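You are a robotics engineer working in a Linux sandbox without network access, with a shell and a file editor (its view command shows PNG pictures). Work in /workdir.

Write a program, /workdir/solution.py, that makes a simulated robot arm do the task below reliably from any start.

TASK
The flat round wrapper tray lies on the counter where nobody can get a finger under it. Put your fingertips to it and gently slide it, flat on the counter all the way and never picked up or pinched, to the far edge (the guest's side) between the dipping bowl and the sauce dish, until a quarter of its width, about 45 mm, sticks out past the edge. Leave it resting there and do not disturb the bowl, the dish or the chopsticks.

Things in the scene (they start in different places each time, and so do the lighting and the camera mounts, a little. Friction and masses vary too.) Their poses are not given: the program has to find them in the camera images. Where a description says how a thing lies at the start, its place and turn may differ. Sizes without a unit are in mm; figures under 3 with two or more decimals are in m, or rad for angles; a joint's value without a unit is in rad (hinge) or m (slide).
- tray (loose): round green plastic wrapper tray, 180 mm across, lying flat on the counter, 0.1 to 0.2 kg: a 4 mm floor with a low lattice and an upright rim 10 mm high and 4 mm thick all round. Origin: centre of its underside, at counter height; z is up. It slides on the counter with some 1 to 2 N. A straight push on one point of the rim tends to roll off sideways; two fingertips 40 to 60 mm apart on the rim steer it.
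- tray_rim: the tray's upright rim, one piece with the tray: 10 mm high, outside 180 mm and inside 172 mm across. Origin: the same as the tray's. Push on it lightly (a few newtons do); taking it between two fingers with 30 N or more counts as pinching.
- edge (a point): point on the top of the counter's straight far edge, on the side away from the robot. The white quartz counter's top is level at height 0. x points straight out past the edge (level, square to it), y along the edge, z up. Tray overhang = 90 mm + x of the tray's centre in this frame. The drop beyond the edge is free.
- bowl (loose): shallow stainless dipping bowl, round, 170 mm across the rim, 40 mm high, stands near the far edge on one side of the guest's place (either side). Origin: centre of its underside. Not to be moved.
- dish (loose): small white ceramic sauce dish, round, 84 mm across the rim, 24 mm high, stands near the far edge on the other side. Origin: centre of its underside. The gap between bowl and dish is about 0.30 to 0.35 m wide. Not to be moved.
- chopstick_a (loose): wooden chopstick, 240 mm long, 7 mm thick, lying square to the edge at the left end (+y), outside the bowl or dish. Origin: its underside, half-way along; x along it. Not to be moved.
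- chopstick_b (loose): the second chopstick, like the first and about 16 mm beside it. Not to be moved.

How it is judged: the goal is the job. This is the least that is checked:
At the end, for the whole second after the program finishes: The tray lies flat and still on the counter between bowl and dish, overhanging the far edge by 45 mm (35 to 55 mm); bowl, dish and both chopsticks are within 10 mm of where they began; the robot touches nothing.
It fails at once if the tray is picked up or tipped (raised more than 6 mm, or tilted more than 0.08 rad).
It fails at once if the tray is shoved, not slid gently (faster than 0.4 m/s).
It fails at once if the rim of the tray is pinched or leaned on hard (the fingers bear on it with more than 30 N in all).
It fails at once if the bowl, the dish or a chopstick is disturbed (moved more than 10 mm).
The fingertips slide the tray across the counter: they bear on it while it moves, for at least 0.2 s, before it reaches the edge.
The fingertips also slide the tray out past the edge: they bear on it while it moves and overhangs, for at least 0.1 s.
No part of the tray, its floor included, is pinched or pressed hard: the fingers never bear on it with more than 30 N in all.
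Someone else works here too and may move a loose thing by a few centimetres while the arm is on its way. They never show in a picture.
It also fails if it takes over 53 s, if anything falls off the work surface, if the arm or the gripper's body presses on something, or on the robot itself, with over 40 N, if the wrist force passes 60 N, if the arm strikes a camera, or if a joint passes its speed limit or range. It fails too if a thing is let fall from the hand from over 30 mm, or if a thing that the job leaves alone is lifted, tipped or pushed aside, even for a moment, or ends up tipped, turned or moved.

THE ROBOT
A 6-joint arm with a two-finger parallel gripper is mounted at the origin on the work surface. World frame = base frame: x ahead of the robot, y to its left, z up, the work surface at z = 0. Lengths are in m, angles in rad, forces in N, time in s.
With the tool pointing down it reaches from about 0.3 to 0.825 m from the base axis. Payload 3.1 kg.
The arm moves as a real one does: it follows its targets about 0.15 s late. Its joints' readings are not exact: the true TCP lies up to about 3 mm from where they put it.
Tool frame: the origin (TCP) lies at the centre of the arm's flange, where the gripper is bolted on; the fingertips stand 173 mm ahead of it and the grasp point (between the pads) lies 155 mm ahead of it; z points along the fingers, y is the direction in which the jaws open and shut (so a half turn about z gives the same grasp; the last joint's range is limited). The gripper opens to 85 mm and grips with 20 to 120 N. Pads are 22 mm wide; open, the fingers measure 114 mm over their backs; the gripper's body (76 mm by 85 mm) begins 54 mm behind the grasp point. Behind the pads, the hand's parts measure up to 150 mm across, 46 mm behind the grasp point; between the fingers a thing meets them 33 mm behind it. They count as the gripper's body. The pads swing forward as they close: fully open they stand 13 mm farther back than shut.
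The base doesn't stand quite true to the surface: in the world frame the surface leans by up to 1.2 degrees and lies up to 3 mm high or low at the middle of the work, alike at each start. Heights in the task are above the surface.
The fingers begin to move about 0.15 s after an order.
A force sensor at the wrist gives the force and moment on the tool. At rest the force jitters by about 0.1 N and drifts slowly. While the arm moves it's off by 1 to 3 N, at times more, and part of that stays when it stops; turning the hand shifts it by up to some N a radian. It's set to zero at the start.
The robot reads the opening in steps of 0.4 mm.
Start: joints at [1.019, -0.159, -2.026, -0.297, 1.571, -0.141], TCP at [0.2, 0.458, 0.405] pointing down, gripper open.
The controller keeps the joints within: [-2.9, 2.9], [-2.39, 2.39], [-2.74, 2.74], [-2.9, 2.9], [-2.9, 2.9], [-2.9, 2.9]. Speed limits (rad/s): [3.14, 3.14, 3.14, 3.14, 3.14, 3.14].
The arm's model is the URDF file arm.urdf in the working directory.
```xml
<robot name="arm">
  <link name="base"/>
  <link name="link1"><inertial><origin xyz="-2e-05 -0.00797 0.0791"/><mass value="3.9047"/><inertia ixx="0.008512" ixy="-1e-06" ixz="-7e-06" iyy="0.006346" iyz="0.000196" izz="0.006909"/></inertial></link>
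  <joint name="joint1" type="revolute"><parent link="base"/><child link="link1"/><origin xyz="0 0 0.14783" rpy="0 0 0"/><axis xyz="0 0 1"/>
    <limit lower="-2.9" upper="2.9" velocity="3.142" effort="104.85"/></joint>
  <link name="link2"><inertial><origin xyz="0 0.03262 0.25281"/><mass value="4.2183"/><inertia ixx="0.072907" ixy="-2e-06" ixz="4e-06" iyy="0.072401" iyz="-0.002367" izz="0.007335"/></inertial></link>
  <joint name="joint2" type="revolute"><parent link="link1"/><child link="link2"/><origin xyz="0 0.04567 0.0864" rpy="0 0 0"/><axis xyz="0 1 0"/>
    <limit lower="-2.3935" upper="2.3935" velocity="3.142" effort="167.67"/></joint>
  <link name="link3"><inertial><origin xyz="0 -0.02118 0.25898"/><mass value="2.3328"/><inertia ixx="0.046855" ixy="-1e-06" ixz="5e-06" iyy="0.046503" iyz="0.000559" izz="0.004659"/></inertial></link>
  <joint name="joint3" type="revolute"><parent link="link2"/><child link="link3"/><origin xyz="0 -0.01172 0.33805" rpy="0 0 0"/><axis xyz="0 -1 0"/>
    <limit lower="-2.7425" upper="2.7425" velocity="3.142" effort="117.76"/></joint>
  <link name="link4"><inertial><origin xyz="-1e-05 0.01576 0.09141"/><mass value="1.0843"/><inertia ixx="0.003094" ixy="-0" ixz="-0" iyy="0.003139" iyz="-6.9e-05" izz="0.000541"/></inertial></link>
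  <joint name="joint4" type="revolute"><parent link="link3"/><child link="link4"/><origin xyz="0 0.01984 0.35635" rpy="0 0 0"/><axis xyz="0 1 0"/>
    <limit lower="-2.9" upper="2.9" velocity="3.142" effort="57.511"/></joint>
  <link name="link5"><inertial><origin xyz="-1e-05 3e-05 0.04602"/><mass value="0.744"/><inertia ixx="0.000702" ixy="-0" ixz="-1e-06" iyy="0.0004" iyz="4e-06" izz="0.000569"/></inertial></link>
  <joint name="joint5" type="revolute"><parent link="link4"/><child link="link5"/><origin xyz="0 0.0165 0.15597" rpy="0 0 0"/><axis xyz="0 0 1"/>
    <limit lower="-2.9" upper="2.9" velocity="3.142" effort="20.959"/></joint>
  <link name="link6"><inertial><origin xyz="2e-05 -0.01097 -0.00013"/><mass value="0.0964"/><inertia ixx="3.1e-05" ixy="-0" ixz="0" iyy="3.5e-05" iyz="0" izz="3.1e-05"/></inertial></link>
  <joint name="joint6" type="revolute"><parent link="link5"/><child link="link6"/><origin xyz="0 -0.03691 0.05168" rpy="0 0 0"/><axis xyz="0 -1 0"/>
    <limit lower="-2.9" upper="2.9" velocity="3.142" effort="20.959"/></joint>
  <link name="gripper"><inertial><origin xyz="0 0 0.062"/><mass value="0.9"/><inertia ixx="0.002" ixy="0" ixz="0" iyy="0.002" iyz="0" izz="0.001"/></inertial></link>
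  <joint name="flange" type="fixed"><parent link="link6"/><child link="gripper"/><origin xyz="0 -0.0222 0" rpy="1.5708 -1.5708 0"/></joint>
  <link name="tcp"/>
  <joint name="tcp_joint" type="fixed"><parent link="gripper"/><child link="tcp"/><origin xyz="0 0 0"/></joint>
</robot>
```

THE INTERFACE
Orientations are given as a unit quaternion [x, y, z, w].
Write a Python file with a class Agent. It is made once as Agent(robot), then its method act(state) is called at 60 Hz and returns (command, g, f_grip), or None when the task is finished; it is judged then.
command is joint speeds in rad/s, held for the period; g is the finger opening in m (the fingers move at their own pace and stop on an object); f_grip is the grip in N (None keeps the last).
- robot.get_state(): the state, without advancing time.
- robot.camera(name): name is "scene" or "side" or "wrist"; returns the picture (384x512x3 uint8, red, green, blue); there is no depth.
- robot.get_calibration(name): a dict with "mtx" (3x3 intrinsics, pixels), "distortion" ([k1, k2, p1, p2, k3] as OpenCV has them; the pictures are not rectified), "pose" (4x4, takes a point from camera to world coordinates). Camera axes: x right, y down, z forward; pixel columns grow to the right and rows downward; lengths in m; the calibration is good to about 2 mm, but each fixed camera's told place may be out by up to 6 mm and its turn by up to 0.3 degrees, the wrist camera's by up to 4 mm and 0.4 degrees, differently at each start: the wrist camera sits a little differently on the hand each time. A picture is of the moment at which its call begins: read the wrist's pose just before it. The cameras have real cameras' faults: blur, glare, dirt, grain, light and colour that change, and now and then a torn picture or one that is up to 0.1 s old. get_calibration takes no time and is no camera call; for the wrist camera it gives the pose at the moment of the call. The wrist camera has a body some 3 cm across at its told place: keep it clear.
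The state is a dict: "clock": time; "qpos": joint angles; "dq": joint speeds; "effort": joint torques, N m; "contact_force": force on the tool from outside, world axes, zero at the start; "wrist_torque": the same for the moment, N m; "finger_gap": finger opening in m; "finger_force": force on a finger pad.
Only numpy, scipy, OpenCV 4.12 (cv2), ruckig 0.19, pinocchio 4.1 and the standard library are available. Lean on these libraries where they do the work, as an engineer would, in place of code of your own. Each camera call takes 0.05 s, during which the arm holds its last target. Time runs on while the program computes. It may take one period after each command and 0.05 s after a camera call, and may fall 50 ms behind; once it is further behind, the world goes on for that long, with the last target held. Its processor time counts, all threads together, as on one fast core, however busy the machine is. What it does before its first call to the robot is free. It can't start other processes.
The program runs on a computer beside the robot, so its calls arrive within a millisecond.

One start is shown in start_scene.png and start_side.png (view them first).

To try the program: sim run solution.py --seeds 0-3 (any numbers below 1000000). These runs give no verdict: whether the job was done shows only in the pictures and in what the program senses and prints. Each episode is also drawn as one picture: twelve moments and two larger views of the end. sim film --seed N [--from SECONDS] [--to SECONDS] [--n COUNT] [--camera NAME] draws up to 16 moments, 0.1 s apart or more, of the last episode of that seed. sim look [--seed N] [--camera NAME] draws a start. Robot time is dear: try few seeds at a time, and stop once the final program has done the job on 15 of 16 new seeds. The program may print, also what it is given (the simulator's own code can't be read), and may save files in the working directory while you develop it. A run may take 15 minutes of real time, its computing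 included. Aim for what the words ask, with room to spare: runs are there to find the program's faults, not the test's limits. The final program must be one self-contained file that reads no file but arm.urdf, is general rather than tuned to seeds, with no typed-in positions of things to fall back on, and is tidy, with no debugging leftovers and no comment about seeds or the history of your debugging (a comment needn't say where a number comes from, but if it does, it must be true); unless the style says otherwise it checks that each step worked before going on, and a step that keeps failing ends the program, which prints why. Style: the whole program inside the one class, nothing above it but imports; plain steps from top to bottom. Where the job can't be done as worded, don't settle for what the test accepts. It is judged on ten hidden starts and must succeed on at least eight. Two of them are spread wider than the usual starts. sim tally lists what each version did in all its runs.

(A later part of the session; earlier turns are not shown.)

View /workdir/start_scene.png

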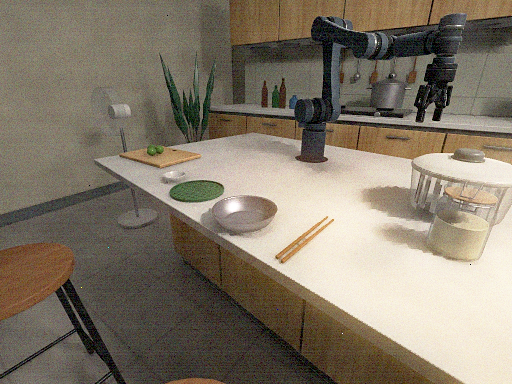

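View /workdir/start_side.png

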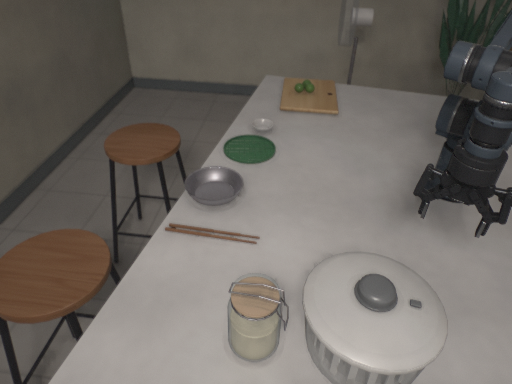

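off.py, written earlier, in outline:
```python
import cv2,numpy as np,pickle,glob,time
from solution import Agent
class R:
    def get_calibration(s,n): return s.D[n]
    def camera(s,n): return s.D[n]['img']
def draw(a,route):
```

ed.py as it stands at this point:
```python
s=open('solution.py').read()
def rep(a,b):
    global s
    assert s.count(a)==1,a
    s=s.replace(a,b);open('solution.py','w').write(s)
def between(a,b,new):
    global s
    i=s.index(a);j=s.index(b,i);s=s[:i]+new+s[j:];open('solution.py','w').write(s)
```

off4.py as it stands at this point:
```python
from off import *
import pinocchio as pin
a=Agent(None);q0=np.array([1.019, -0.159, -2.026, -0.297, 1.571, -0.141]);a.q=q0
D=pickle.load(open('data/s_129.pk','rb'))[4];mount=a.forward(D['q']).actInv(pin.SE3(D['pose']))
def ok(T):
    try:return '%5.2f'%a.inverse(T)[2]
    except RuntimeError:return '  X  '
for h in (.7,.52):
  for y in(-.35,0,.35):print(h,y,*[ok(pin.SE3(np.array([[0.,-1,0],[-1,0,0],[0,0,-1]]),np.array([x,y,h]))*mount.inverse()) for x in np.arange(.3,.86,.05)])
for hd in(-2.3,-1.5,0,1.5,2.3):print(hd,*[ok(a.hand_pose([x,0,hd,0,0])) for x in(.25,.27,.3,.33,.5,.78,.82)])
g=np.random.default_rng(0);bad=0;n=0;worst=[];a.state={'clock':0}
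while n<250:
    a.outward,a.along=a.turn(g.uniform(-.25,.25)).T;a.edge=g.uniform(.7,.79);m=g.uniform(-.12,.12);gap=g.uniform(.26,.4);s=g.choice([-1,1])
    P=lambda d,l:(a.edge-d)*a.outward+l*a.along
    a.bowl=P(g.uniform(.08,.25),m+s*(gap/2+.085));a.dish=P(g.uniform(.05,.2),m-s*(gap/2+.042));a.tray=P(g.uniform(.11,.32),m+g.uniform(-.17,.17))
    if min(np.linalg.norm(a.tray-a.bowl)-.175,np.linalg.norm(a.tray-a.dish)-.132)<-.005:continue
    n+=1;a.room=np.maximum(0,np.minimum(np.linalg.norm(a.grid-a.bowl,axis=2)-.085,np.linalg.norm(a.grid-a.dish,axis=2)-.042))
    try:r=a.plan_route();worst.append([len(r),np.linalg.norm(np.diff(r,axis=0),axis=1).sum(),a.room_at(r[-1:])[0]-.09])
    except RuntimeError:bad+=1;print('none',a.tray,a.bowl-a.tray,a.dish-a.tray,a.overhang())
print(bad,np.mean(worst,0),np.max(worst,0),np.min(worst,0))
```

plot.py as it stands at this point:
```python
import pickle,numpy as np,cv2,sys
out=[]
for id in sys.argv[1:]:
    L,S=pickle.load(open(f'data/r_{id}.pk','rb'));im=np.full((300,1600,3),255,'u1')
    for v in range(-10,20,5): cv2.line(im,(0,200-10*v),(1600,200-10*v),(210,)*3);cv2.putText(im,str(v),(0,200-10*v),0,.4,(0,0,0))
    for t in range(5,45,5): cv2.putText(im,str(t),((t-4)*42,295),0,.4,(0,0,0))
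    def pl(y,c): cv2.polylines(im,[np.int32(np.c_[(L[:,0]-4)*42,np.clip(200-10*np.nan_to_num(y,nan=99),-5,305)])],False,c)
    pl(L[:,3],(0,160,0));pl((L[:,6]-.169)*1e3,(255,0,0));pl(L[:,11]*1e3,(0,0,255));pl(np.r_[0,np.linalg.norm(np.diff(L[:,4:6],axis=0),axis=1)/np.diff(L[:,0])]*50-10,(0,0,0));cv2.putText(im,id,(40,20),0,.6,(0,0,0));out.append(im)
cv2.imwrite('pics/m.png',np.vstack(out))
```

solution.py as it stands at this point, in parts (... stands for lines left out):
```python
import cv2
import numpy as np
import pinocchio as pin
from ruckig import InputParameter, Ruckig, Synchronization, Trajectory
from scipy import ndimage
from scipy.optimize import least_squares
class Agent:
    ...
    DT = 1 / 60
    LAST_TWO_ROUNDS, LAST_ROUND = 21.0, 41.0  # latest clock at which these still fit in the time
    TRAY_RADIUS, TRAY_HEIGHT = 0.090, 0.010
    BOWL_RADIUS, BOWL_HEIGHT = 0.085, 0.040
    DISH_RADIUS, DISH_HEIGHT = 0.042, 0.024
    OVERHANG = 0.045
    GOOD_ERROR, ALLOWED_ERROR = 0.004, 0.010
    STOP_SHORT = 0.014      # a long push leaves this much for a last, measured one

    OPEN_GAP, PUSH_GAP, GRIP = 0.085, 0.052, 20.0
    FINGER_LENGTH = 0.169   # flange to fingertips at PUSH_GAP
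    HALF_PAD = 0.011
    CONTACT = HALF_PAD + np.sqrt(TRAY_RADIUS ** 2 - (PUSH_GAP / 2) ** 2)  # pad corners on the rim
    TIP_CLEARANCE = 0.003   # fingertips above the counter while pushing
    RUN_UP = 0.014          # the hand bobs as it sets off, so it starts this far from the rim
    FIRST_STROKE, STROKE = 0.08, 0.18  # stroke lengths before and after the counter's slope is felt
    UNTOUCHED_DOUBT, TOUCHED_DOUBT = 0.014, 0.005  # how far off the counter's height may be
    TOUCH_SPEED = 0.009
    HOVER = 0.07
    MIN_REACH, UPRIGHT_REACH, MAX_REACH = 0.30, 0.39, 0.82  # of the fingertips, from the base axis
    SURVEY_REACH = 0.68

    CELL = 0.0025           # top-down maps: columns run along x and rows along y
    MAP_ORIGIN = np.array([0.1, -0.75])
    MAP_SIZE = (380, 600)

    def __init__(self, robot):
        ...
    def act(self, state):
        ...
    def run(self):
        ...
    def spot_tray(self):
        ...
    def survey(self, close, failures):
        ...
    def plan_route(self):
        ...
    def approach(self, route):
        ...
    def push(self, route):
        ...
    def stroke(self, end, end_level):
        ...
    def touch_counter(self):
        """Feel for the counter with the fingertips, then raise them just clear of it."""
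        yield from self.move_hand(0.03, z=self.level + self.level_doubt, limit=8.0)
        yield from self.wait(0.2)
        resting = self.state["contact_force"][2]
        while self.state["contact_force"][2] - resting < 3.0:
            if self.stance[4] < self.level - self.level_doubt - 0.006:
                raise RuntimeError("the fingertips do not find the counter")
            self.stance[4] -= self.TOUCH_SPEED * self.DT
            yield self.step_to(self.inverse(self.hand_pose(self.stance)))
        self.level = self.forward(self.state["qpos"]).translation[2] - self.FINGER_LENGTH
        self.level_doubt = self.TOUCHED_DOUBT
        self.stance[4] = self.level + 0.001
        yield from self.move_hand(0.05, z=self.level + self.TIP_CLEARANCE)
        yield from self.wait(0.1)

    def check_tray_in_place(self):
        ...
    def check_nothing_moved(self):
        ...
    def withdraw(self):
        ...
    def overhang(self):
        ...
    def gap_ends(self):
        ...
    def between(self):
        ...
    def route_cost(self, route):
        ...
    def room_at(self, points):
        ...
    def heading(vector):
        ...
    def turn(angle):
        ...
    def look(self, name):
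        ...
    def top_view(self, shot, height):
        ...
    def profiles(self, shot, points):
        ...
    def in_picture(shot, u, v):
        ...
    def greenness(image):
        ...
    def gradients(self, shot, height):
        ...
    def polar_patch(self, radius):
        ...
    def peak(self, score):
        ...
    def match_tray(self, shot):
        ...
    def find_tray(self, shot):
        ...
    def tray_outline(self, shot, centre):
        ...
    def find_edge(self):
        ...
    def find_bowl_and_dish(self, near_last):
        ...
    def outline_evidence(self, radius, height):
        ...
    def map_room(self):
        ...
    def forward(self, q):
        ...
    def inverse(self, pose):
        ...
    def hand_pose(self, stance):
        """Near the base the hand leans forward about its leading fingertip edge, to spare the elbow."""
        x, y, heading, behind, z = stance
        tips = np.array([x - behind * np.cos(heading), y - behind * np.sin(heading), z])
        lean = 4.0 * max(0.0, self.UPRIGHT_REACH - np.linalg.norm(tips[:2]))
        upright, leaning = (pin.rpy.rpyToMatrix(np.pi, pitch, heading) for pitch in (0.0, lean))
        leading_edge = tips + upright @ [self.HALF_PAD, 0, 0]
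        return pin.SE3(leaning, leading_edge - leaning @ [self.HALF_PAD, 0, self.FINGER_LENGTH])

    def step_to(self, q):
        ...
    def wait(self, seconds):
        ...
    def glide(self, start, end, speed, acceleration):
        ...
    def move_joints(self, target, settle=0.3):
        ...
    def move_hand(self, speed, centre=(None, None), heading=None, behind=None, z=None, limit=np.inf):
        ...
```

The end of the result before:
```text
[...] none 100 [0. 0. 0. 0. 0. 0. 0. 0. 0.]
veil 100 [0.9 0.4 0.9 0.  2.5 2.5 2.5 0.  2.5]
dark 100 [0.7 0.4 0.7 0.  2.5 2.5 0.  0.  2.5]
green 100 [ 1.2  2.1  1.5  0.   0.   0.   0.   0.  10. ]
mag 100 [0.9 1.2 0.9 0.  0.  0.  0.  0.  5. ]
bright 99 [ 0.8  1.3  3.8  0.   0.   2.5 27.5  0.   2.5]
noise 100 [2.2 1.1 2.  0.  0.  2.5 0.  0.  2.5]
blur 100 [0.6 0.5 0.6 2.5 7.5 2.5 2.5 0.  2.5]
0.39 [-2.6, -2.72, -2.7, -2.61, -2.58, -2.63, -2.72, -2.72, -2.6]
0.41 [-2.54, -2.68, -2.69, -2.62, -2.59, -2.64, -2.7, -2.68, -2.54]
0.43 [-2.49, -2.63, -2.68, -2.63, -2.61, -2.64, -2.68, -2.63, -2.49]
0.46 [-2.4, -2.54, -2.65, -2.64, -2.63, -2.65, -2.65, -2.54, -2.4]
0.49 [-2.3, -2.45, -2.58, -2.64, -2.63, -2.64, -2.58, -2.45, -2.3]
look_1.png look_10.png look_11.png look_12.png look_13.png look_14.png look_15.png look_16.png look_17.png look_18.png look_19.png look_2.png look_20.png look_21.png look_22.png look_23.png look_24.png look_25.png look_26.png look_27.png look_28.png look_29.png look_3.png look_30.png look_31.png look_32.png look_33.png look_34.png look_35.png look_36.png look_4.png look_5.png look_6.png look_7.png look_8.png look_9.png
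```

```bash
cd /workdir; python3 - <<'E'
from off import *
c=pickle.load(open('data/s_129.pk','rb'))[1];ims=[]
for s in range(10,40):
    im=cv2.imread(f'pics/look_{s}.png');r=R();r.D={'side':dict(c,img=im[...,::-1])};a=Agent(r);sc,p=a.match_tray(a.look('side'));print(s,'%.2f'%sc,p,'%.2f'%np.linalg.norm(p))
    i=im[70:290,120:420].copy();cv2.putText(i,str(s),(3,20),0,.7,(0,0,255),2);ims.append(i)
cv2.imwrite('pics/m.png',np.vstack([np.hstack(ims[i:i+6]) for i in range(0,30,6)]))
E
```

View /workdir/pics/m.png

```text
10 0.95 [0.54 0.16] 0.56
11 0.94 [ 0.453 -0.068] 0.46
12 0.92 [0.448 0.055] 0.45
13 0.83 [ 0.585 -0.1  ] 0.59
14 0.83 [ 0.53 -0.21] 0.57
15 0.91 [ 0.54  -0.002] 0.54
16 0.91 [0.557 0.073] 0.56
17 0.78 [ 0.475 -0.17 ] 0.50
18 0.94 [ 0.522 -0.03 ] 0.52
19 0.91 [ 0.397 -0.04 ] 0.40
20 0.78 [ 0.56  -0.093] 0.57
21 0.80 [ 0.493 -0.09 ] 0.50
22 0.80 [ 0.39  -0.235] 0.46
23 0.93 [ 0.455 -0.032] 0.46
24 0.79 [ 0.427 -0.083] 0.44
25 0.85 [ 0.422 -0.042] 0.42
26 0.82 [ 0.383 -0.162] 0.42
27 0.90 [ 0.43 -0.03] 0.43
28 0.87 [ 0.598 -0.112] 0.61
29 0.90 [0.432 0.005] 0.43
30 0.79 [ 0.468 -0.017] 0.47
31 0.84 [ 0.52  -0.012] 0.52
32 0.92 [ 0.525 -0.075] 0.53
33 0.89 [ 0.412 -0.045] 0.41
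34 0.89 [ 0.625 -0.045] 0.63
35 0.78 [ 0.513 -0.218] 0.56
36 0.84 [ 0.44  -0.042] 0.44
[ WARN:0@1.280] global loadsave.cpp:275 findDecoder imread_('pics/look_37.png'): can't open/read file: check file path/integrity
Traceback (most recent call last):
  File "<stdin>", line 4, in <module>
TypeError: 'NoneType' object is not subscriptable
```

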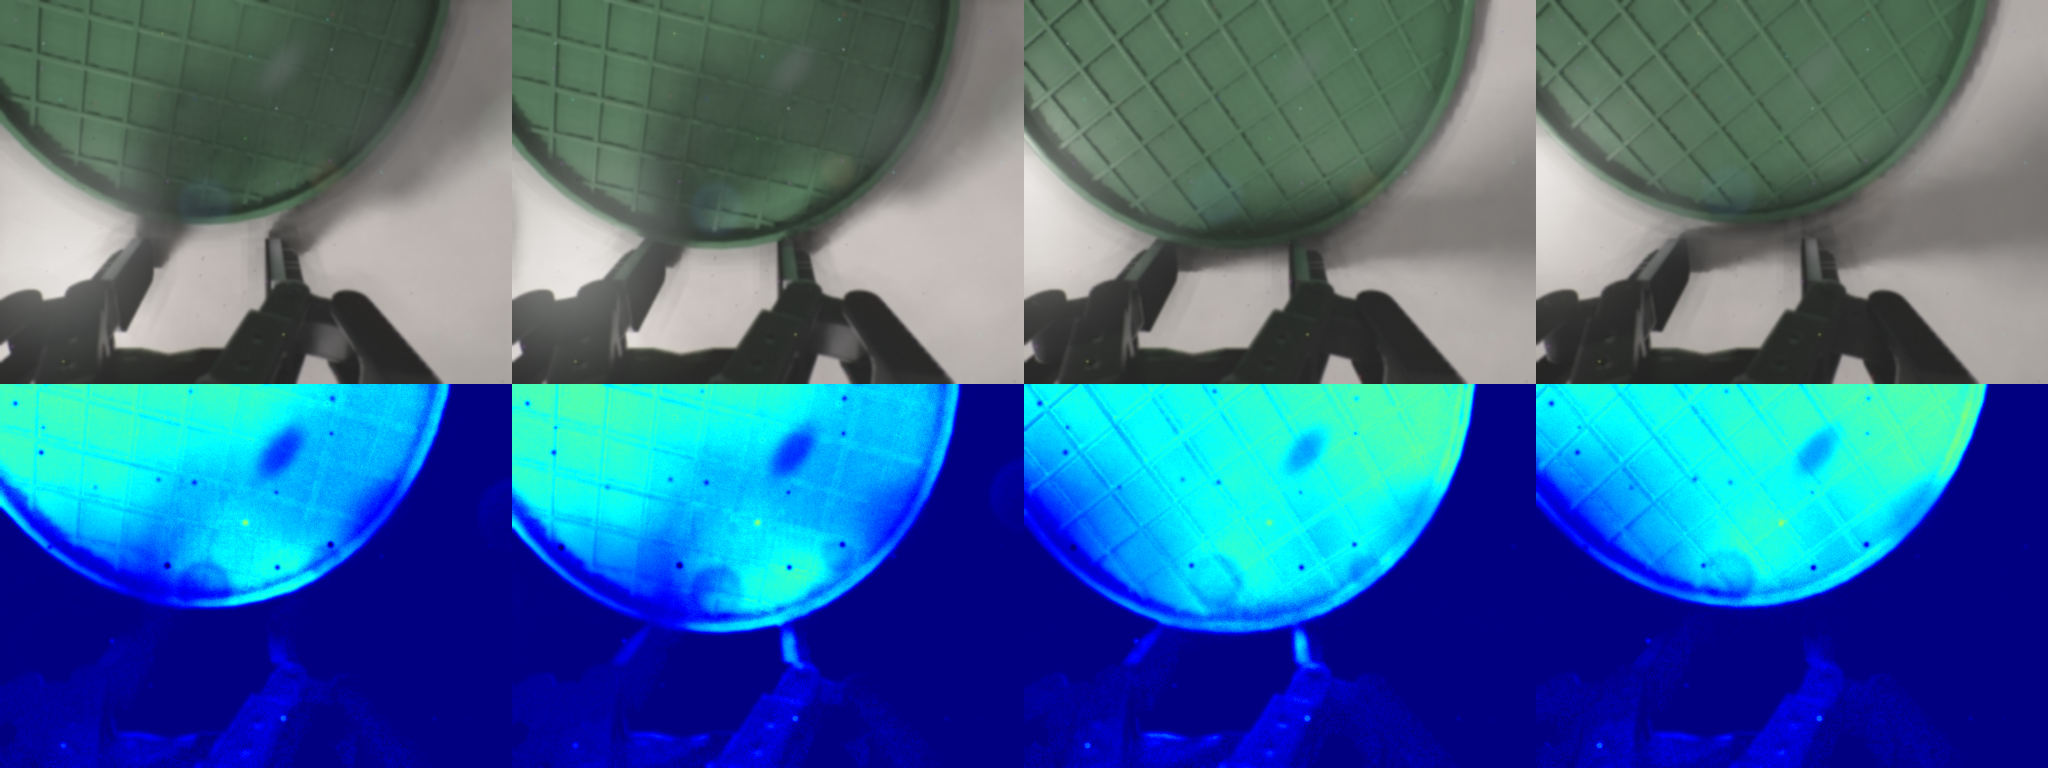

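```bash
cd /workdir; python3 - <<'E'
from ed import *
rep("        lean = 4.0 * max(0.0, self.UPRIGHT_REACH - np.linalg.norm(tips[:2]))\n","""        radial_share = max(0.4, np.cos(heading - self.heading(tips)))
        lean = np.clip(3.0 * (self.UPRIGHT_REACH - np.linalg.norm(tips[:2])) / radial_share, 0.0, 0.45)
""")
rep("= 0.30, 0.39, 0.82","= 0.26, 0.39, 0.82")
from solution import *
a=Agent(None);a.q=np.array([0,-.5,-1.7,0,1.57,0]);a.model.upperPositionLimit=np.full(6,9.)
for z in(-.004,.07):
  for r in(.377,.39,.41,.43,.46,.49):print(r,[round(float(a.inverse(a.hand_pose([r,0,h,.117,z]))[2]),2) for h in(-1.5,-1.1,-.7,-.35,0,.35,.7,1.1,1.5)])
E
cat solution.py devtail.py > dev.py; sim run dev.py --seeds 19,26,102
```

```text
0.377 [-2.64, -2.69, -2.64, -2.66, -2.69, -2.68, -2.68, -2.71, -2.64]
0.39 [-2.6, -2.69, -2.63, -2.67, -2.69, -2.68, -2.66, -2.7, -2.6]
0.41 [-2.54, -2.66, -2.65, -2.67, -2.68, -2.68, -2.67, -2.67, -2.54]
0.43 [-2.49, -2.63, -2.65, -2.67, -2.68, -2.68, -2.66, -2.63, -2.49]
0.46 [-2.4, -2.54, -2.64, -2.66, -2.67, -2.66, -2.64, -2.54, -2.4]
0.49 [-2.3, -2.45, -2.58, -2.64, -2.65, -2.64, -2.58, -2.45, -2.3]
0.377 [-2.61, -2.62, -2.54, -2.55, -2.57, -2.58, -2.59, -2.67, -2.61]
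0.39 [-2.57, -2.62, -2.53, -2.56, -2.58, -2.59, -2.58, -2.65, -2.57]
0.41 [-2.52, -2.62, -2.56, -2.57, -2.58, -2.59, -2.6, -2.63, -2.52]
0.43 [-2.46, -2.6, -2.58, -2.58, -2.59, -2.6, -2.6, -2.6, -2.46]
0.46 [-2.37, -2.51, -2.6, -2.6, -2.6, -2.6, -2.6, -2.51, -2.37]
0.49 [-2.28, -2.42, -2.55, -2.6, -2.6, -2.6, -2.55, -2.42, -2.28]
seed 19: ran (30.99 s, 1.19 s of it while the program computed)
  peaks (forces smoothed over 0.04 s; joint_speed as a share of its limit): {'wrist_N': 10.85, 'joint_speed': 0.42}
  printed:
    2.4 survey tray [0.5595 0.0845] over -87.3 edge 0.7170 -8.91 bowl [0.6625 0.2675] dish [ 0.565 -0.16 ] off-mid 43
      route [(126, -29)]
      8.8 touch 0.8 F 11; sight [0.9 2.1]
      13.9 touch 2.1 F 12; sight [0.6 1.7]
    19.4 survey tray [0.6705 0.0246] over 33.0 edge 0.7156 -8.89 bowl [0.66  0.265] dish [ 0.565 -0.16 ] off-mid 3
      route [(12, -9)]
      24.4 touch 3.3 F 9; sight [0.4 1.3]
    29.3 survey tray [0.6816 0.0226] over 44.4 edge 0.7155 -8.90 bowl [0.66  0.265] dish [ 0.565 -0.16 ] off-mid 3
    Done: the tray overhangs by 44.4 mm.
    id 19009 t 28.8833
seed 26: ran (32.39 s, 1.16 s of it while the program computed)
  peaks (forces smoothed over 0.04 s; joint_speed as a share of its limit): {'wrist_N': 10.28, 'joint_speed': 0.45}
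  printed:
    2.6 survey tray [ 0.4868 -0.0377] over -157.5 edge 0.7296 4.71 bowl [0.625 0.19 ] dish [ 0.6875 -0.235 ] off-mid 20
      route [(190, -1)]
      9.0 touch 2.2 F 11; sight [-1.3 -0.7]
      14.2 touch 3.2 F 11; sight [-1.5 -0.4]
    20.8 survey tray [ 0.6761 -0.0428] over 31.8 edge 0.7285 4.70 bowl [0.625  0.1875] dish [ 0.6875 -0.235 ] off-mid 1
      route [(13, 5)]
      25.8 touch 4.7 F 9; sight [-2.1  0.2]
    30.8 survey tray [ 0.6883 -0.0409] over 44.2 edge 0.7285 4.68 bowl [0.625  0.1875] dish [ 0.6875 -0.235 ] off-mid 2
    Done: the tray overhangs by 44.2 mm.
    id 69281 t 30.3
seed 102: ran (36.16 s, 1.07 s of it while the program computed)
  peaks (forces smoothed over 0.04 s; joint_speed as a share of its limit): {'wrist_N': 13.65, 'joint_speed': 0.48}
  printed:
    2.6 survey tray [ 0.528  -0.0112] over -97.3 edge 0.7150 -3.52 bowl [0.615  0.1775] dish [ 0.6425 -0.1975] off-mid 14
      route [(30, -44), (105, -1)]
      8.9 touch 1.4 F 14; sight [2.  0.8]
      14.2 touch 2.8 F 13; sight [ 1.9 -0.6]
      19.4 touch 3.8 F 11; sight [ 1.8 -1. ]
    24.6 survey tray [ 0.6571 -0.0333] over 33.8 edge 0.7140 -3.55 bowl [0.62  0.175] dish [ 0.64   -0.1975] off-mid 1
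      route [(11, -4)]
      29.6 touch 4.0 F 10; sight [ 1.8 -0.6]
    34.5 survey tray [ 0.6673 -0.0333] over 43.9 edge 0.7142 -3.56 bowl [0.6175 0.175 ] dish [ 0.64   -0.1975] off-mid 2
    Done: the tray overhangs by 43.9 mm.
    id 16993 t 34.0667
seed 19 drawn, picture: /workdir/pics/film_23_19.png
seed 26 drawn, picture: /workdir/pics/film_23_26.png
seed 102 drawn, picture: /workdir/pics/film_23_102.png
3 run
```

```bash
cd /workdir; cat solution.py devtail.py > dev2.py; cat >> dev2.py <<'E'
B2=Agent
class Agent(B2):
    UPRIGHT_REACH=0.48
    n=0
    def survey(s,*f):
        yield from B2.survey(s,*f)
        s.n+=1
        if s.n==1:s.tray=s.tray+[.02,.022]
E
sim run dev2.py --seeds 2
python3 - <<'E'
from off import *
for f in sorted(glob.glob('data/r_*')):
    L,S=pickle.load(open(f,'rb'));H=[s for s in S if not s['low']]
    mk=lambda ss:{s['name']:dict(s,img=s['image']) for s in ss}
    r=R();r.D=mk(H[-6:-3]);a=Agent(r);a.views={n:a.look(n) for n in r.D};a.tray=a.find_tray(a.views['wrist']);a.find_edge();a.find_bowl_and_dish(False)
    r.D=mk(H[-3:])
    try:a.check_nothing_moved();m='missed'
    except RuntimeError as e:m=e
    a.level=H[-1]['level'];v=a.look('side');a.views={'wrist':v,'side':v};a.tray=a.find_tray(v);a.find_edge()
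    print(f,m,'| side-camera overhang %.1f'%(1e3*a.overhang()))
E
python3 plot.py 92897
```

View /workdir/pics/m.png

```text
seed 2: stopped at 14.62 s: the force at the wrist passed 60 N (14.62 s, 0.88 s of it while the program computed)
  peaks (forces smoothed over 0.04 s; joint_speed as a share of its limit): {'wrist_N': 60.35, 'joint_speed': 0.44}
  printed:
    2.9 survey tray [ 0.4279 -0.1733] over -187.6 edge 0.7254 -7.97 bowl [ 0.5925 -0.3425] dish [0.65   0.1425] off-mid -121
      route [(224, 18)]
    At 5.5 s: the tray is not where it was.
    8.8 survey tray [ 0.428  -0.1731] over -187.4 edge 0.7253 -7.95 bowl [ 0.5925 -0.34  ] dish [0.65   0.1425] off-mid -122
      route [(250, 21)]
seed 2 drawn, picture: /workdir/pics/film_24_2.png
1 run
data/r_10145.pk missed | side-camera overhang 47.1
data/r_129.pk the tray has been moved | side-camera overhang 47.2
data/r_13089.pk the tray has been moved | side-camera overhang 47.4
data/r_1633.pk missed | side-camera overhang 46.9
data/r_16993.pk missed | side-camera overhang 45.0
data/r_19009.pk the tray has been moved | side-camera overhang 46.1
data/r_50529.pk the tray has been moved | side-camera overhang 46.9
data/r_68961.pk missed | side-camera overhang 45.7
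data/r_69281.pk the tray has been moved | side-camera overhang 44.5
data/r_71169.pk the tray has been moved | side-camera overhang 47.4
data/r_82881.pk the tray has been moved | side-camera overhang 46.1
data/r_90113.pk the tray has been moved | side-camera overhang 46.5
Traceback (most recent call last):
  File "/workdir/plot.py", line 4, in <module>
    L,S=pickle.load(open(f'data/r_{id}.pk','rb'));im=np.full((300,1600,3),255,'u1')
                    ~~~~^^^^^^^^^^^^^^^^^^^^^^^^
FileNotFoundError: [Errno 2] No such file or directory: 'data/r_92897.pk'
```

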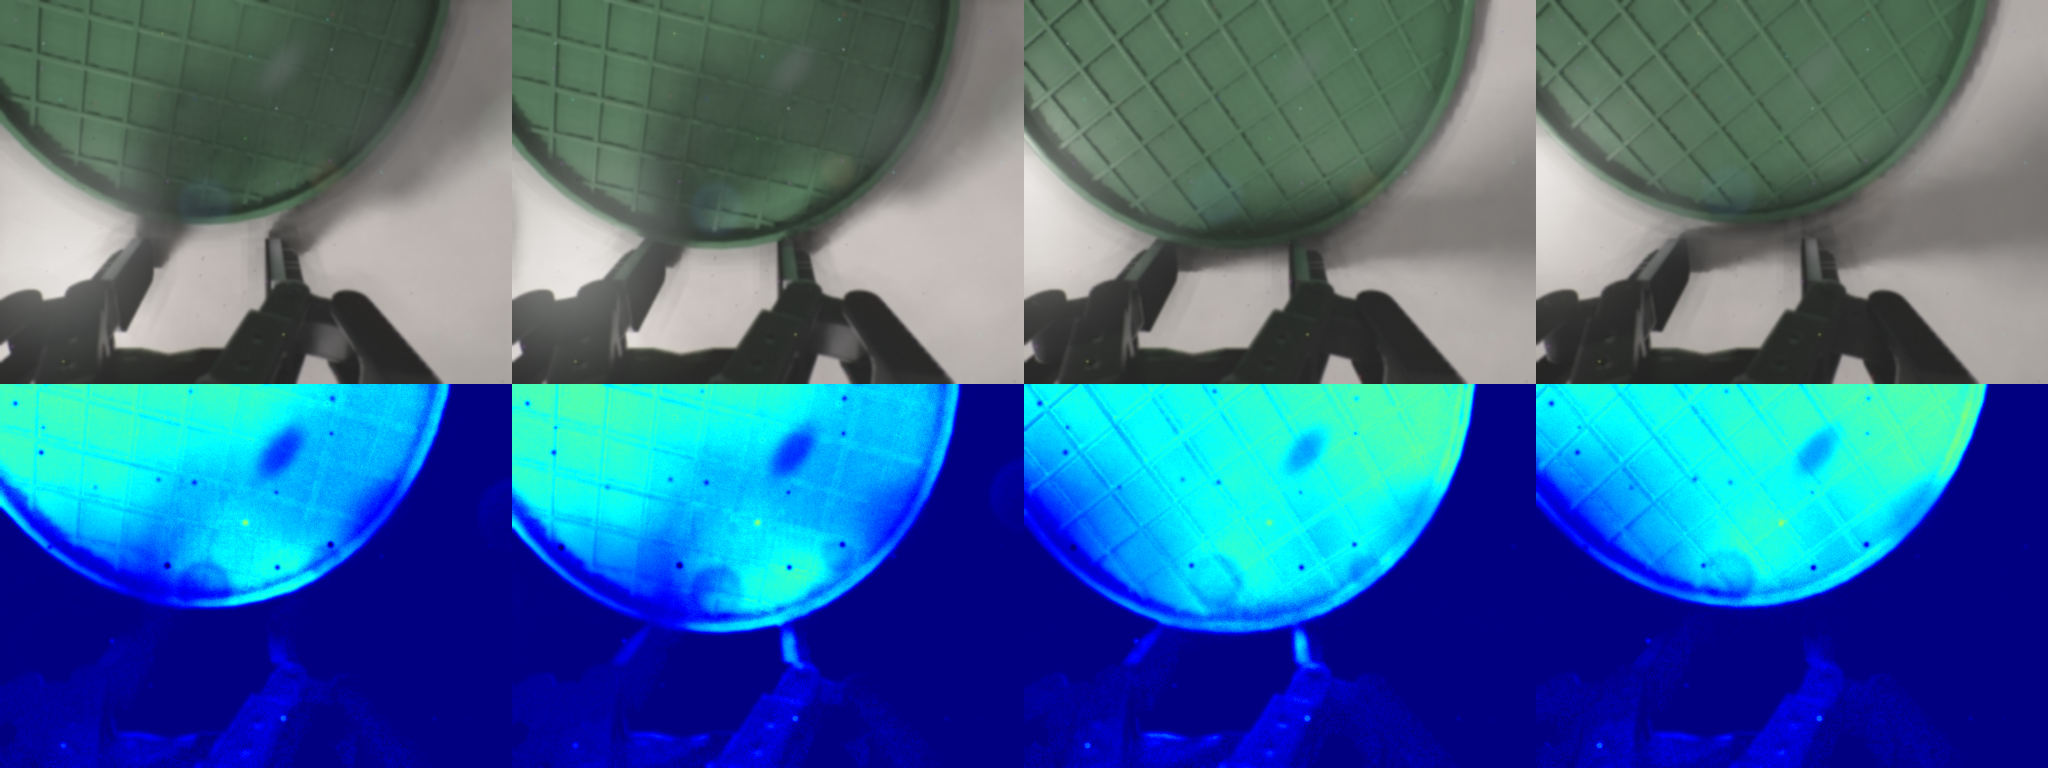

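```bash
cd /workdir; cat solution.py devtail.py > dev2.py; cat >> dev2.py <<'E'
B2=Agent
class Agent(B2):
    UPRIGHT_REACH=0.48
    def touch_counter(s):
        np.set_printoptions(precision=1,suppress=True,linewidth=200);k=0
        for v in B2.touch_counter(s):
            st=s.state;k+=1
            if k%8==0 or s.stance[4]<.005:print('%.2f'%st['clock'],st['contact_force'],1e3*s.forward(st['qpos']).act(np.array([.011,0,.169])),'%.1f %.1f %.1f'%(1e3*s.stance[4],st['finger_force'],1e3*st['finger_gap']),1e3*(st['qpos']-s.q))
            yield v
        yield None
E
sim run dev2.py --seeds 2; sim film --seed 2 --from 8 --n 4 --camera scene
```

View /workdir/pics/film_24_2.png

```text
seed 2: stopped at 8.83 s: the force at the wrist passed 60 N (8.83 s, 0.47 s of it while the program computed)
  peaks (forces smoothed over 0.04 s; joint_speed as a share of its limit): {'wrist_N': 60.75, 'joint_speed': 0.44}
  printed:
    2.9 survey tray [ 0.4279 -0.1733] over -187.6 edge 0.7254 -7.97 bowl [ 0.5925 -0.3425] dish [0.65   0.1425] off-mid -121
      route [(250, 21)]
    6.47 [-0.4 -0.6 -0.4] [ 332.8 -209.4   27.5] 27.0 0.0 52.1 [-0.5 -3.7 -2.8  0.8 -2.4 -1.9]
    6.60 [-0.6 -1.5 -0.5] [ 333.  -209.1   26.5] 23.3 0.0 52.1 [ -0.1 -12.5   1.4  16.2  -1.1  -0.9]
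    6.73 [ 0.3 -0.7 -0.7] [ 333.6 -209.4   23.9] 19.3 0.0 52.1 [ -0.1 -15.6   4.2  21.8  -0.5  -0.5]
    6.87 [-0.2 -0.8  0. ] [ 335.1 -210.2   21.1] 15.4 0.0 52.1 [ -0.1 -15.9   6.6  20.7  -0.2  -0.3]
    7.00 [ 0.2 -1.  -0.4] [ 335.9 -210.7   17.9] 14.0 0.0 52.1 [-0.1 -8.1  6.2 10.5 -0.1 -0.2]
    7.13 [-0.2 -0.9 -0.5] [ 334.9 -210.    15.3] 14.0 0.0 52.1 [-0.1 -1.6  2.9  2.8 -0.1 -0.1]
    7.27 [-0.6 -1.  -0.2] [ 334.5 -209.8   14.6] 13.7 0.0 52.1 [-0.1 -1.4  1.6  1.9 -0.1 -0.1]
    7.40 [-0.6 -0.8 -0.5] [ 334.3 -209.7   14. ] 12.5 0.0 52.1 [-0.1 -4.3  1.5  4.9 -0.1 -0.1]
    7.53 [-0.3 -0.9 -0.4] [ 334.2 -209.4   12.9] 11.3 0.0 52.1 [-0.1 -5.   1.3  5.7  0.5 -0.1]
    7.67 [-0.3 -0.9 -0.5] [ 334.1 -209.4   11.6] 10.1 0.0 52.1 [-0.1 -5.1  1.1  5.9  0.6 -0.1]
    7.80 [-0.6 -0.8 -0.4] [ 334.1 -209.3   10.4] 8.9 0.0 52.1 [-0.1 -5.1  1.   5.9  0.6 -0.1]
    7.93 [-0.6 -1.1 -0.5] [ 334.  -209.3    9.2] 7.7 0.0 52.1 [-0.1 -5.2  0.9  5.9  0.6 -0.1]
    8.07 [-0.5 -0.7 -0.2] [ 334.  -209.3    8. ] 6.5 0.0 52.1 [-0.1 -5.2  0.9  5.9  0.6 -0.1]
    8.20 [-0.4 -1.  -0.3] [ 334.  -209.3    6.8] 5.3 0.0 52.1 [-0.1 -5.2  0.9  5.8  0.6 -0.1]
    8.23 [-0.5 -0.8 -0.4] [ 334.  -209.3    6.5] 5.0 0.0 52.1 [-0.1 -5.2  0.9  5.8  0.6 -0.1]
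    8.25 [-0.5 -0.7 -0.5] [ 334.  -209.3    6.3] 4.8 0.0 52.1 [-0.1 -5.2  0.9  5.8  0.6 -0.1]
    8.27 [-0.6 -0.8 -0.6] [ 334.  -209.3    6.2] 4.7 0.0 52.1 [-0.1 -5.2  0.9  5.8  0.5 -0.1]
    8.28 [-0.6 -0.9 -0.5] [ 334.  -209.3    6. ] 4.5 0.0 52.1 [-0.1 -5.2  0.9  5.8  0.6 -0.1]
    8.30 [-0.5 -0.7 -0.4] [ 334.  -209.3    5.9] 4.4 0.0 52.1 [-0.1 -5.2  0.9  5.8  0.6 -0.1]
    8.32 [-0.4 -0.8 -0.5] [ 334.  -209.3    5.7] 4.2 0.0 52.1 [-0.1 -5.2  0.9  5.8  0.6 -0.1]
    8.33 [-0.4 -0.9 -0.5] [ 334.  -209.3    5.6] 4.1 0.0 52.1 [-0.1 -5.2  0.9  5.8  0.6 -0.1]
    8.35 [-0.4 -0.8 -0.5] [ 334.  -209.3    5.4] 3.9 0.0 52.1 [-0.1 -5.2  0.9  5.8  0.6 -0.1]
    8.37 [-0.5 -0.9 -0.5] [ 334.  -209.3    5.3] 3.8 0.0 52.1 [-0.1 -5.2  0.8  5.8  0.6 -0.1]
    8.38 [-0.4 -0.9 -0.4] [ 334.  -209.3    5.1] 3.6 0.0 52.1 [-0.1 -5.2  0.8  5.8  0.6 -0.1]
    8.40 [-0.2 -0.8 -0.5] [ 334.  -209.3    5. ] 3.5 0.0 52.1 [-0.1 -5.2  0.8  5.8  0.6 -0.1]
    8.42 [-0.2 -1.  -0.5] [ 334.  -209.3    4.8] 3.3 0.0 52.1 [-0.1 -5.2  0.8  5.8  0.6 -0.1]
    8.43 [-0.2 -1.  -0.6] [ 334.  -209.3    4.7] 3.2 0.0 52.1 [-0.1 -5.2  0.8  5.8  0.6 -0.1]
    8.45 [-0.  -1.2 -0.6] [ 334.  -209.3    4.5] 3.0 0.0 52.1 [-0.1 -5.3  0.8  5.8  0.6 -0.1]
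    8.47 [ 0.  -1.1 -0.5] [ 334.  -209.3    4.4] 2.9 0.0 52.1 [-0.1 -5.3  0.8  5.8  0.6 -0.1]
    8.48 [-0.1 -1.1 -0.5] [ 334.  -209.3    4.2] 2.7 0.0 52.1 [-0.1 -5.3  0.8  5.8  0.6 -0.1]
    8.50 [-0.2 -1.1 -0.6] [ 334.  -209.3    4.1] 2.6 0.0 52.1 [-0.1 -5.3  0.8  5.8  0.6 -0.1]
    8.52 [-0.3 -1.1 -0.4] [ 334.  -209.3    3.9] 2.4 0.0 52.1 [-0.1 -5.3  0.8  5.8  0.6 -0.1]
    8.53 [-0.1 -0.8 -0.4] [ 334.  -209.3    3.8] 2.3 0.0 52.1 [-0.1 -5.3  0.8  5.8  0.6 -0.1]
    8.55 [-0.2 -0.8 -0.6] [ 334.  -209.3    3.6] 2.1 0.0 52.1 [-0.1 -5.3  0.8  5.8  0.6 -0.1]
    8.57 [-0.3 -1.  -0.7] [ 334.  -209.3    3.5] 2.0 0.0 52.1 [-0.1 -5.3  0.8  5.8  0.6 -0.1]
    8.58 [-0.3 -1.1 -0.8] [ 334.  -209.3    3.3] 1.8 0.0 52.1 [-0.1 -5.3  0.8  5.8  0.6 -0.1]
    8.60 [-0.2 -1.  -0.8] [ 334.  -209.3    3.2] 1.7 0.0 52.1 [-0.1 -5.3  0.8  5.8  0.6 -0.1]
    8.62 [-0.5 -1.1 -0.8] [ 334.  -209.3    3. ] 1.5 0.0 52.1 [-0.1 -5.3  0.8  5.8  0.6 -0.1]
    8.63 [-0.3 -1.1 -0.6] [ 334.  -209.3    2.9] 1.4 0.0 52.1 [-0.1 -5.3  0.8  5.8  0.6 -0.1]
    8.65 [-0.3 -1.1 -0.5] [ 334.  -209.3    2.7] 1.2 0.0 52.1 [-0.1 -5.3  0.8  5.8  0.5 -0.1]
    8.67 [-0.3 -0.7 -0.2] [ 334.  -209.3    2.6] 1.1 0.2 52.1 [-0.1 -5.3  0.8  5.8  0.5 -0. ]
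    8.68 [-0.6 -0.4  1. ] [ 334.1 -209.4    2.5] 0.9 0.9 52.1 [-0.1 -5.3  0.8  5.8  0.4 -0. ]
    8.70 [-1.3 -0.   2.2] [ 334.1 -209.4    2.4] 0.8 1.4 52.1 [-0.1 -5.4  0.9  5.7  0.4  0. ]
    8.72 [-2.   0.6  3.3] [ 334.2 -209.5    2.3] -8.7 2.0 52.1 [ -0.1 -40.5   4.4  44.1   0.3   0.1]
    8.73 [-1.6  1.2  4. ] [ 334.2 -209.5    2.2] -8.7 2.6 52.1 [ -0.  -40.    4.3  43.4   0.4   2.9]
    8.75 [-3.2  2.2  5.8] [ 334.3 -209.5    2.1] -8.6 3.4 52.1 [  0.1 -39.4   4.3  42.5   0.2   3.6]
    8.77 [-7.1  4.7  9.8] [ 334.5 -209.6    2. ] -8.6 4.7 52.1 [  0.3 -38.1   4.   40.   -0.2   3.7]
    8.78 [-13.   14.4  29.1] [ 334.6 -210.     1.5] -8.4 14.9 52.1 [  0.8 -35.    3.7  35.8  -2.2   3.9]
    8.80 [-22.8  27.9  56.4] [ 334.7 -210.2    1.1] -8.3 28.9 52.1 [  2.8 -31.6   3.2  31.5  -6.2   4. ]
    8.82 [-35.3  25.5  70.5] [ 334.9 -210.     0.9] -8.1 35.9 52.1 [  6.5 -28.7   2.4  27.3 -12.    4.4]
seed 2 drawn, picture: /workdir/pics/film_25_2.png
1 run
picture: /workdir/pics/part_0_2.png
```

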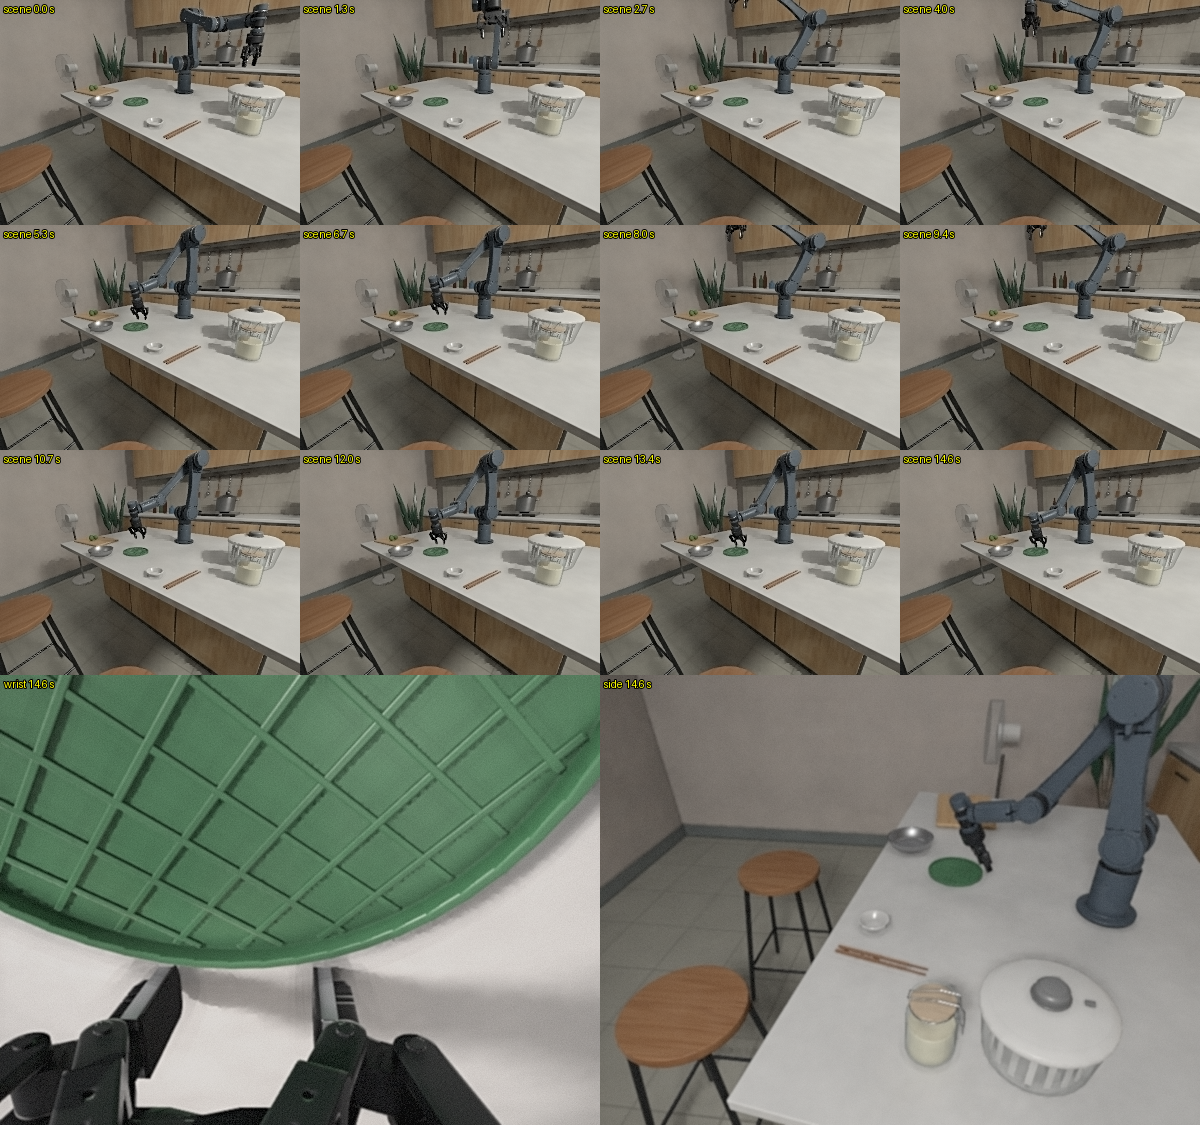

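```bash
cd /workdir; python3 - <<'E'
from ed import *
rep('.translation[2] - self.FINGER_LENGTH','.act(self.LEADING_EDGE)[2]')
rep("leaning @ [self.HALF_PAD, 0, self.FINGER_LENGTH]","leaning @ self.LEADING_EDGE")
rep("    HALF_PAD = 0.011\n","    HALF_PAD = 0.011\n    LEADING_EDGE = np.array([HALF_PAD, 0.0, FINGER_LENGTH])  # of the fingertips, in the tool frame\n")
E
cat solution.py devtail.py > dev2.py; cat >> dev2.py <<'E'
B2=Agent
class Agent(B2):
    UPRIGHT_REACH=0.48
    n=0
    def survey(s,*f):
        yield from B2.survey(s,*f)
        s.n+=1
        if s.n==1:s.tray=s.tray+[.02,.022]
E
sim run dev2.py --seeds 2;  python3 -c "
import pickle,numpy as np
np.set_printoptions(precision=1,suppress=True,linewidth=200,threshold=100000)
L,S=pickle.load(open('data/r_92897.pk','rb'));print(L[(L[:,0]>14)&(L[:,0]<30)][::15,3])"
```

```text
seed 2: ran (39.28 s, 1.54 s of it while the program computed)
  peaks (forces smoothed over 0.04 s; joint_speed as a share of its limit): {'wrist_N': 8.58, 'joint_speed': 0.44}
  printed:
    2.9 survey tray [ 0.4279 -0.1733] over -187.6 edge 0.7254 -7.97 bowl [ 0.5925 -0.3425] dish [0.65   0.1425] off-mid -121
      route [(224, 18)]
    At 5.5 s: the tray is not where it was.
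    8.8 survey tray [ 0.428  -0.1731] over -187.4 edge 0.7253 -7.95 bowl [ 0.5925 -0.34  ] dish [0.65   0.1425] off-mid -122
      route [(250, 21)]
      14.9 touch 2.3 F 8; sight [-1.3 -1.5]
      19.9 touch 3.7 F 9; sight [-2.5 -2.2]
    27.4 survey tray [ 0.6583 -0.0848] over 30.0 edge 0.7237 -8.07 bowl [ 0.59   -0.3375] dish [0.65 0.14] off-mid -2
      route [(15, -8)]
      32.7 touch 4.6 F 8; sight [-1.1 -1.3]
    37.6 survey tray [ 0.6739 -0.086 ] over 45.1 edge 0.7242 -8.08 bowl [ 0.59 -0.34] dish [0.65 0.14] off-mid -0
    Done: the tray overhangs by 45.1 mm.
    id 92897 t 37.175
seed 2 drawn, picture: /workdir/pics/film_26_2.png
1 run
[-0.6 -0.6  4.2  0.8 -0.6  0.2 -0.5 -0.6 -1.  -0.5 -1.2  1.7 -0.5 -0.9 -0.9 -0.9 -0.3 -0.6 -0.5 -0.5 -0.5  5.1  0.9 -0.7  0.5 -0.7 -0.2 -0.5 -0.8  0.1 -0.5  0.3 -0.1  0.2 -1.1 -0.8 -0.6 -0.4 -0.9
 -0.8 -0.8 -0.4 -1.3 -1.2  0.1 -2.3 -1.3 -1.2  0.5 -0.7 -0.2  1.6 -0.1 -2.3 -0.2 -1.  -0.4]
```

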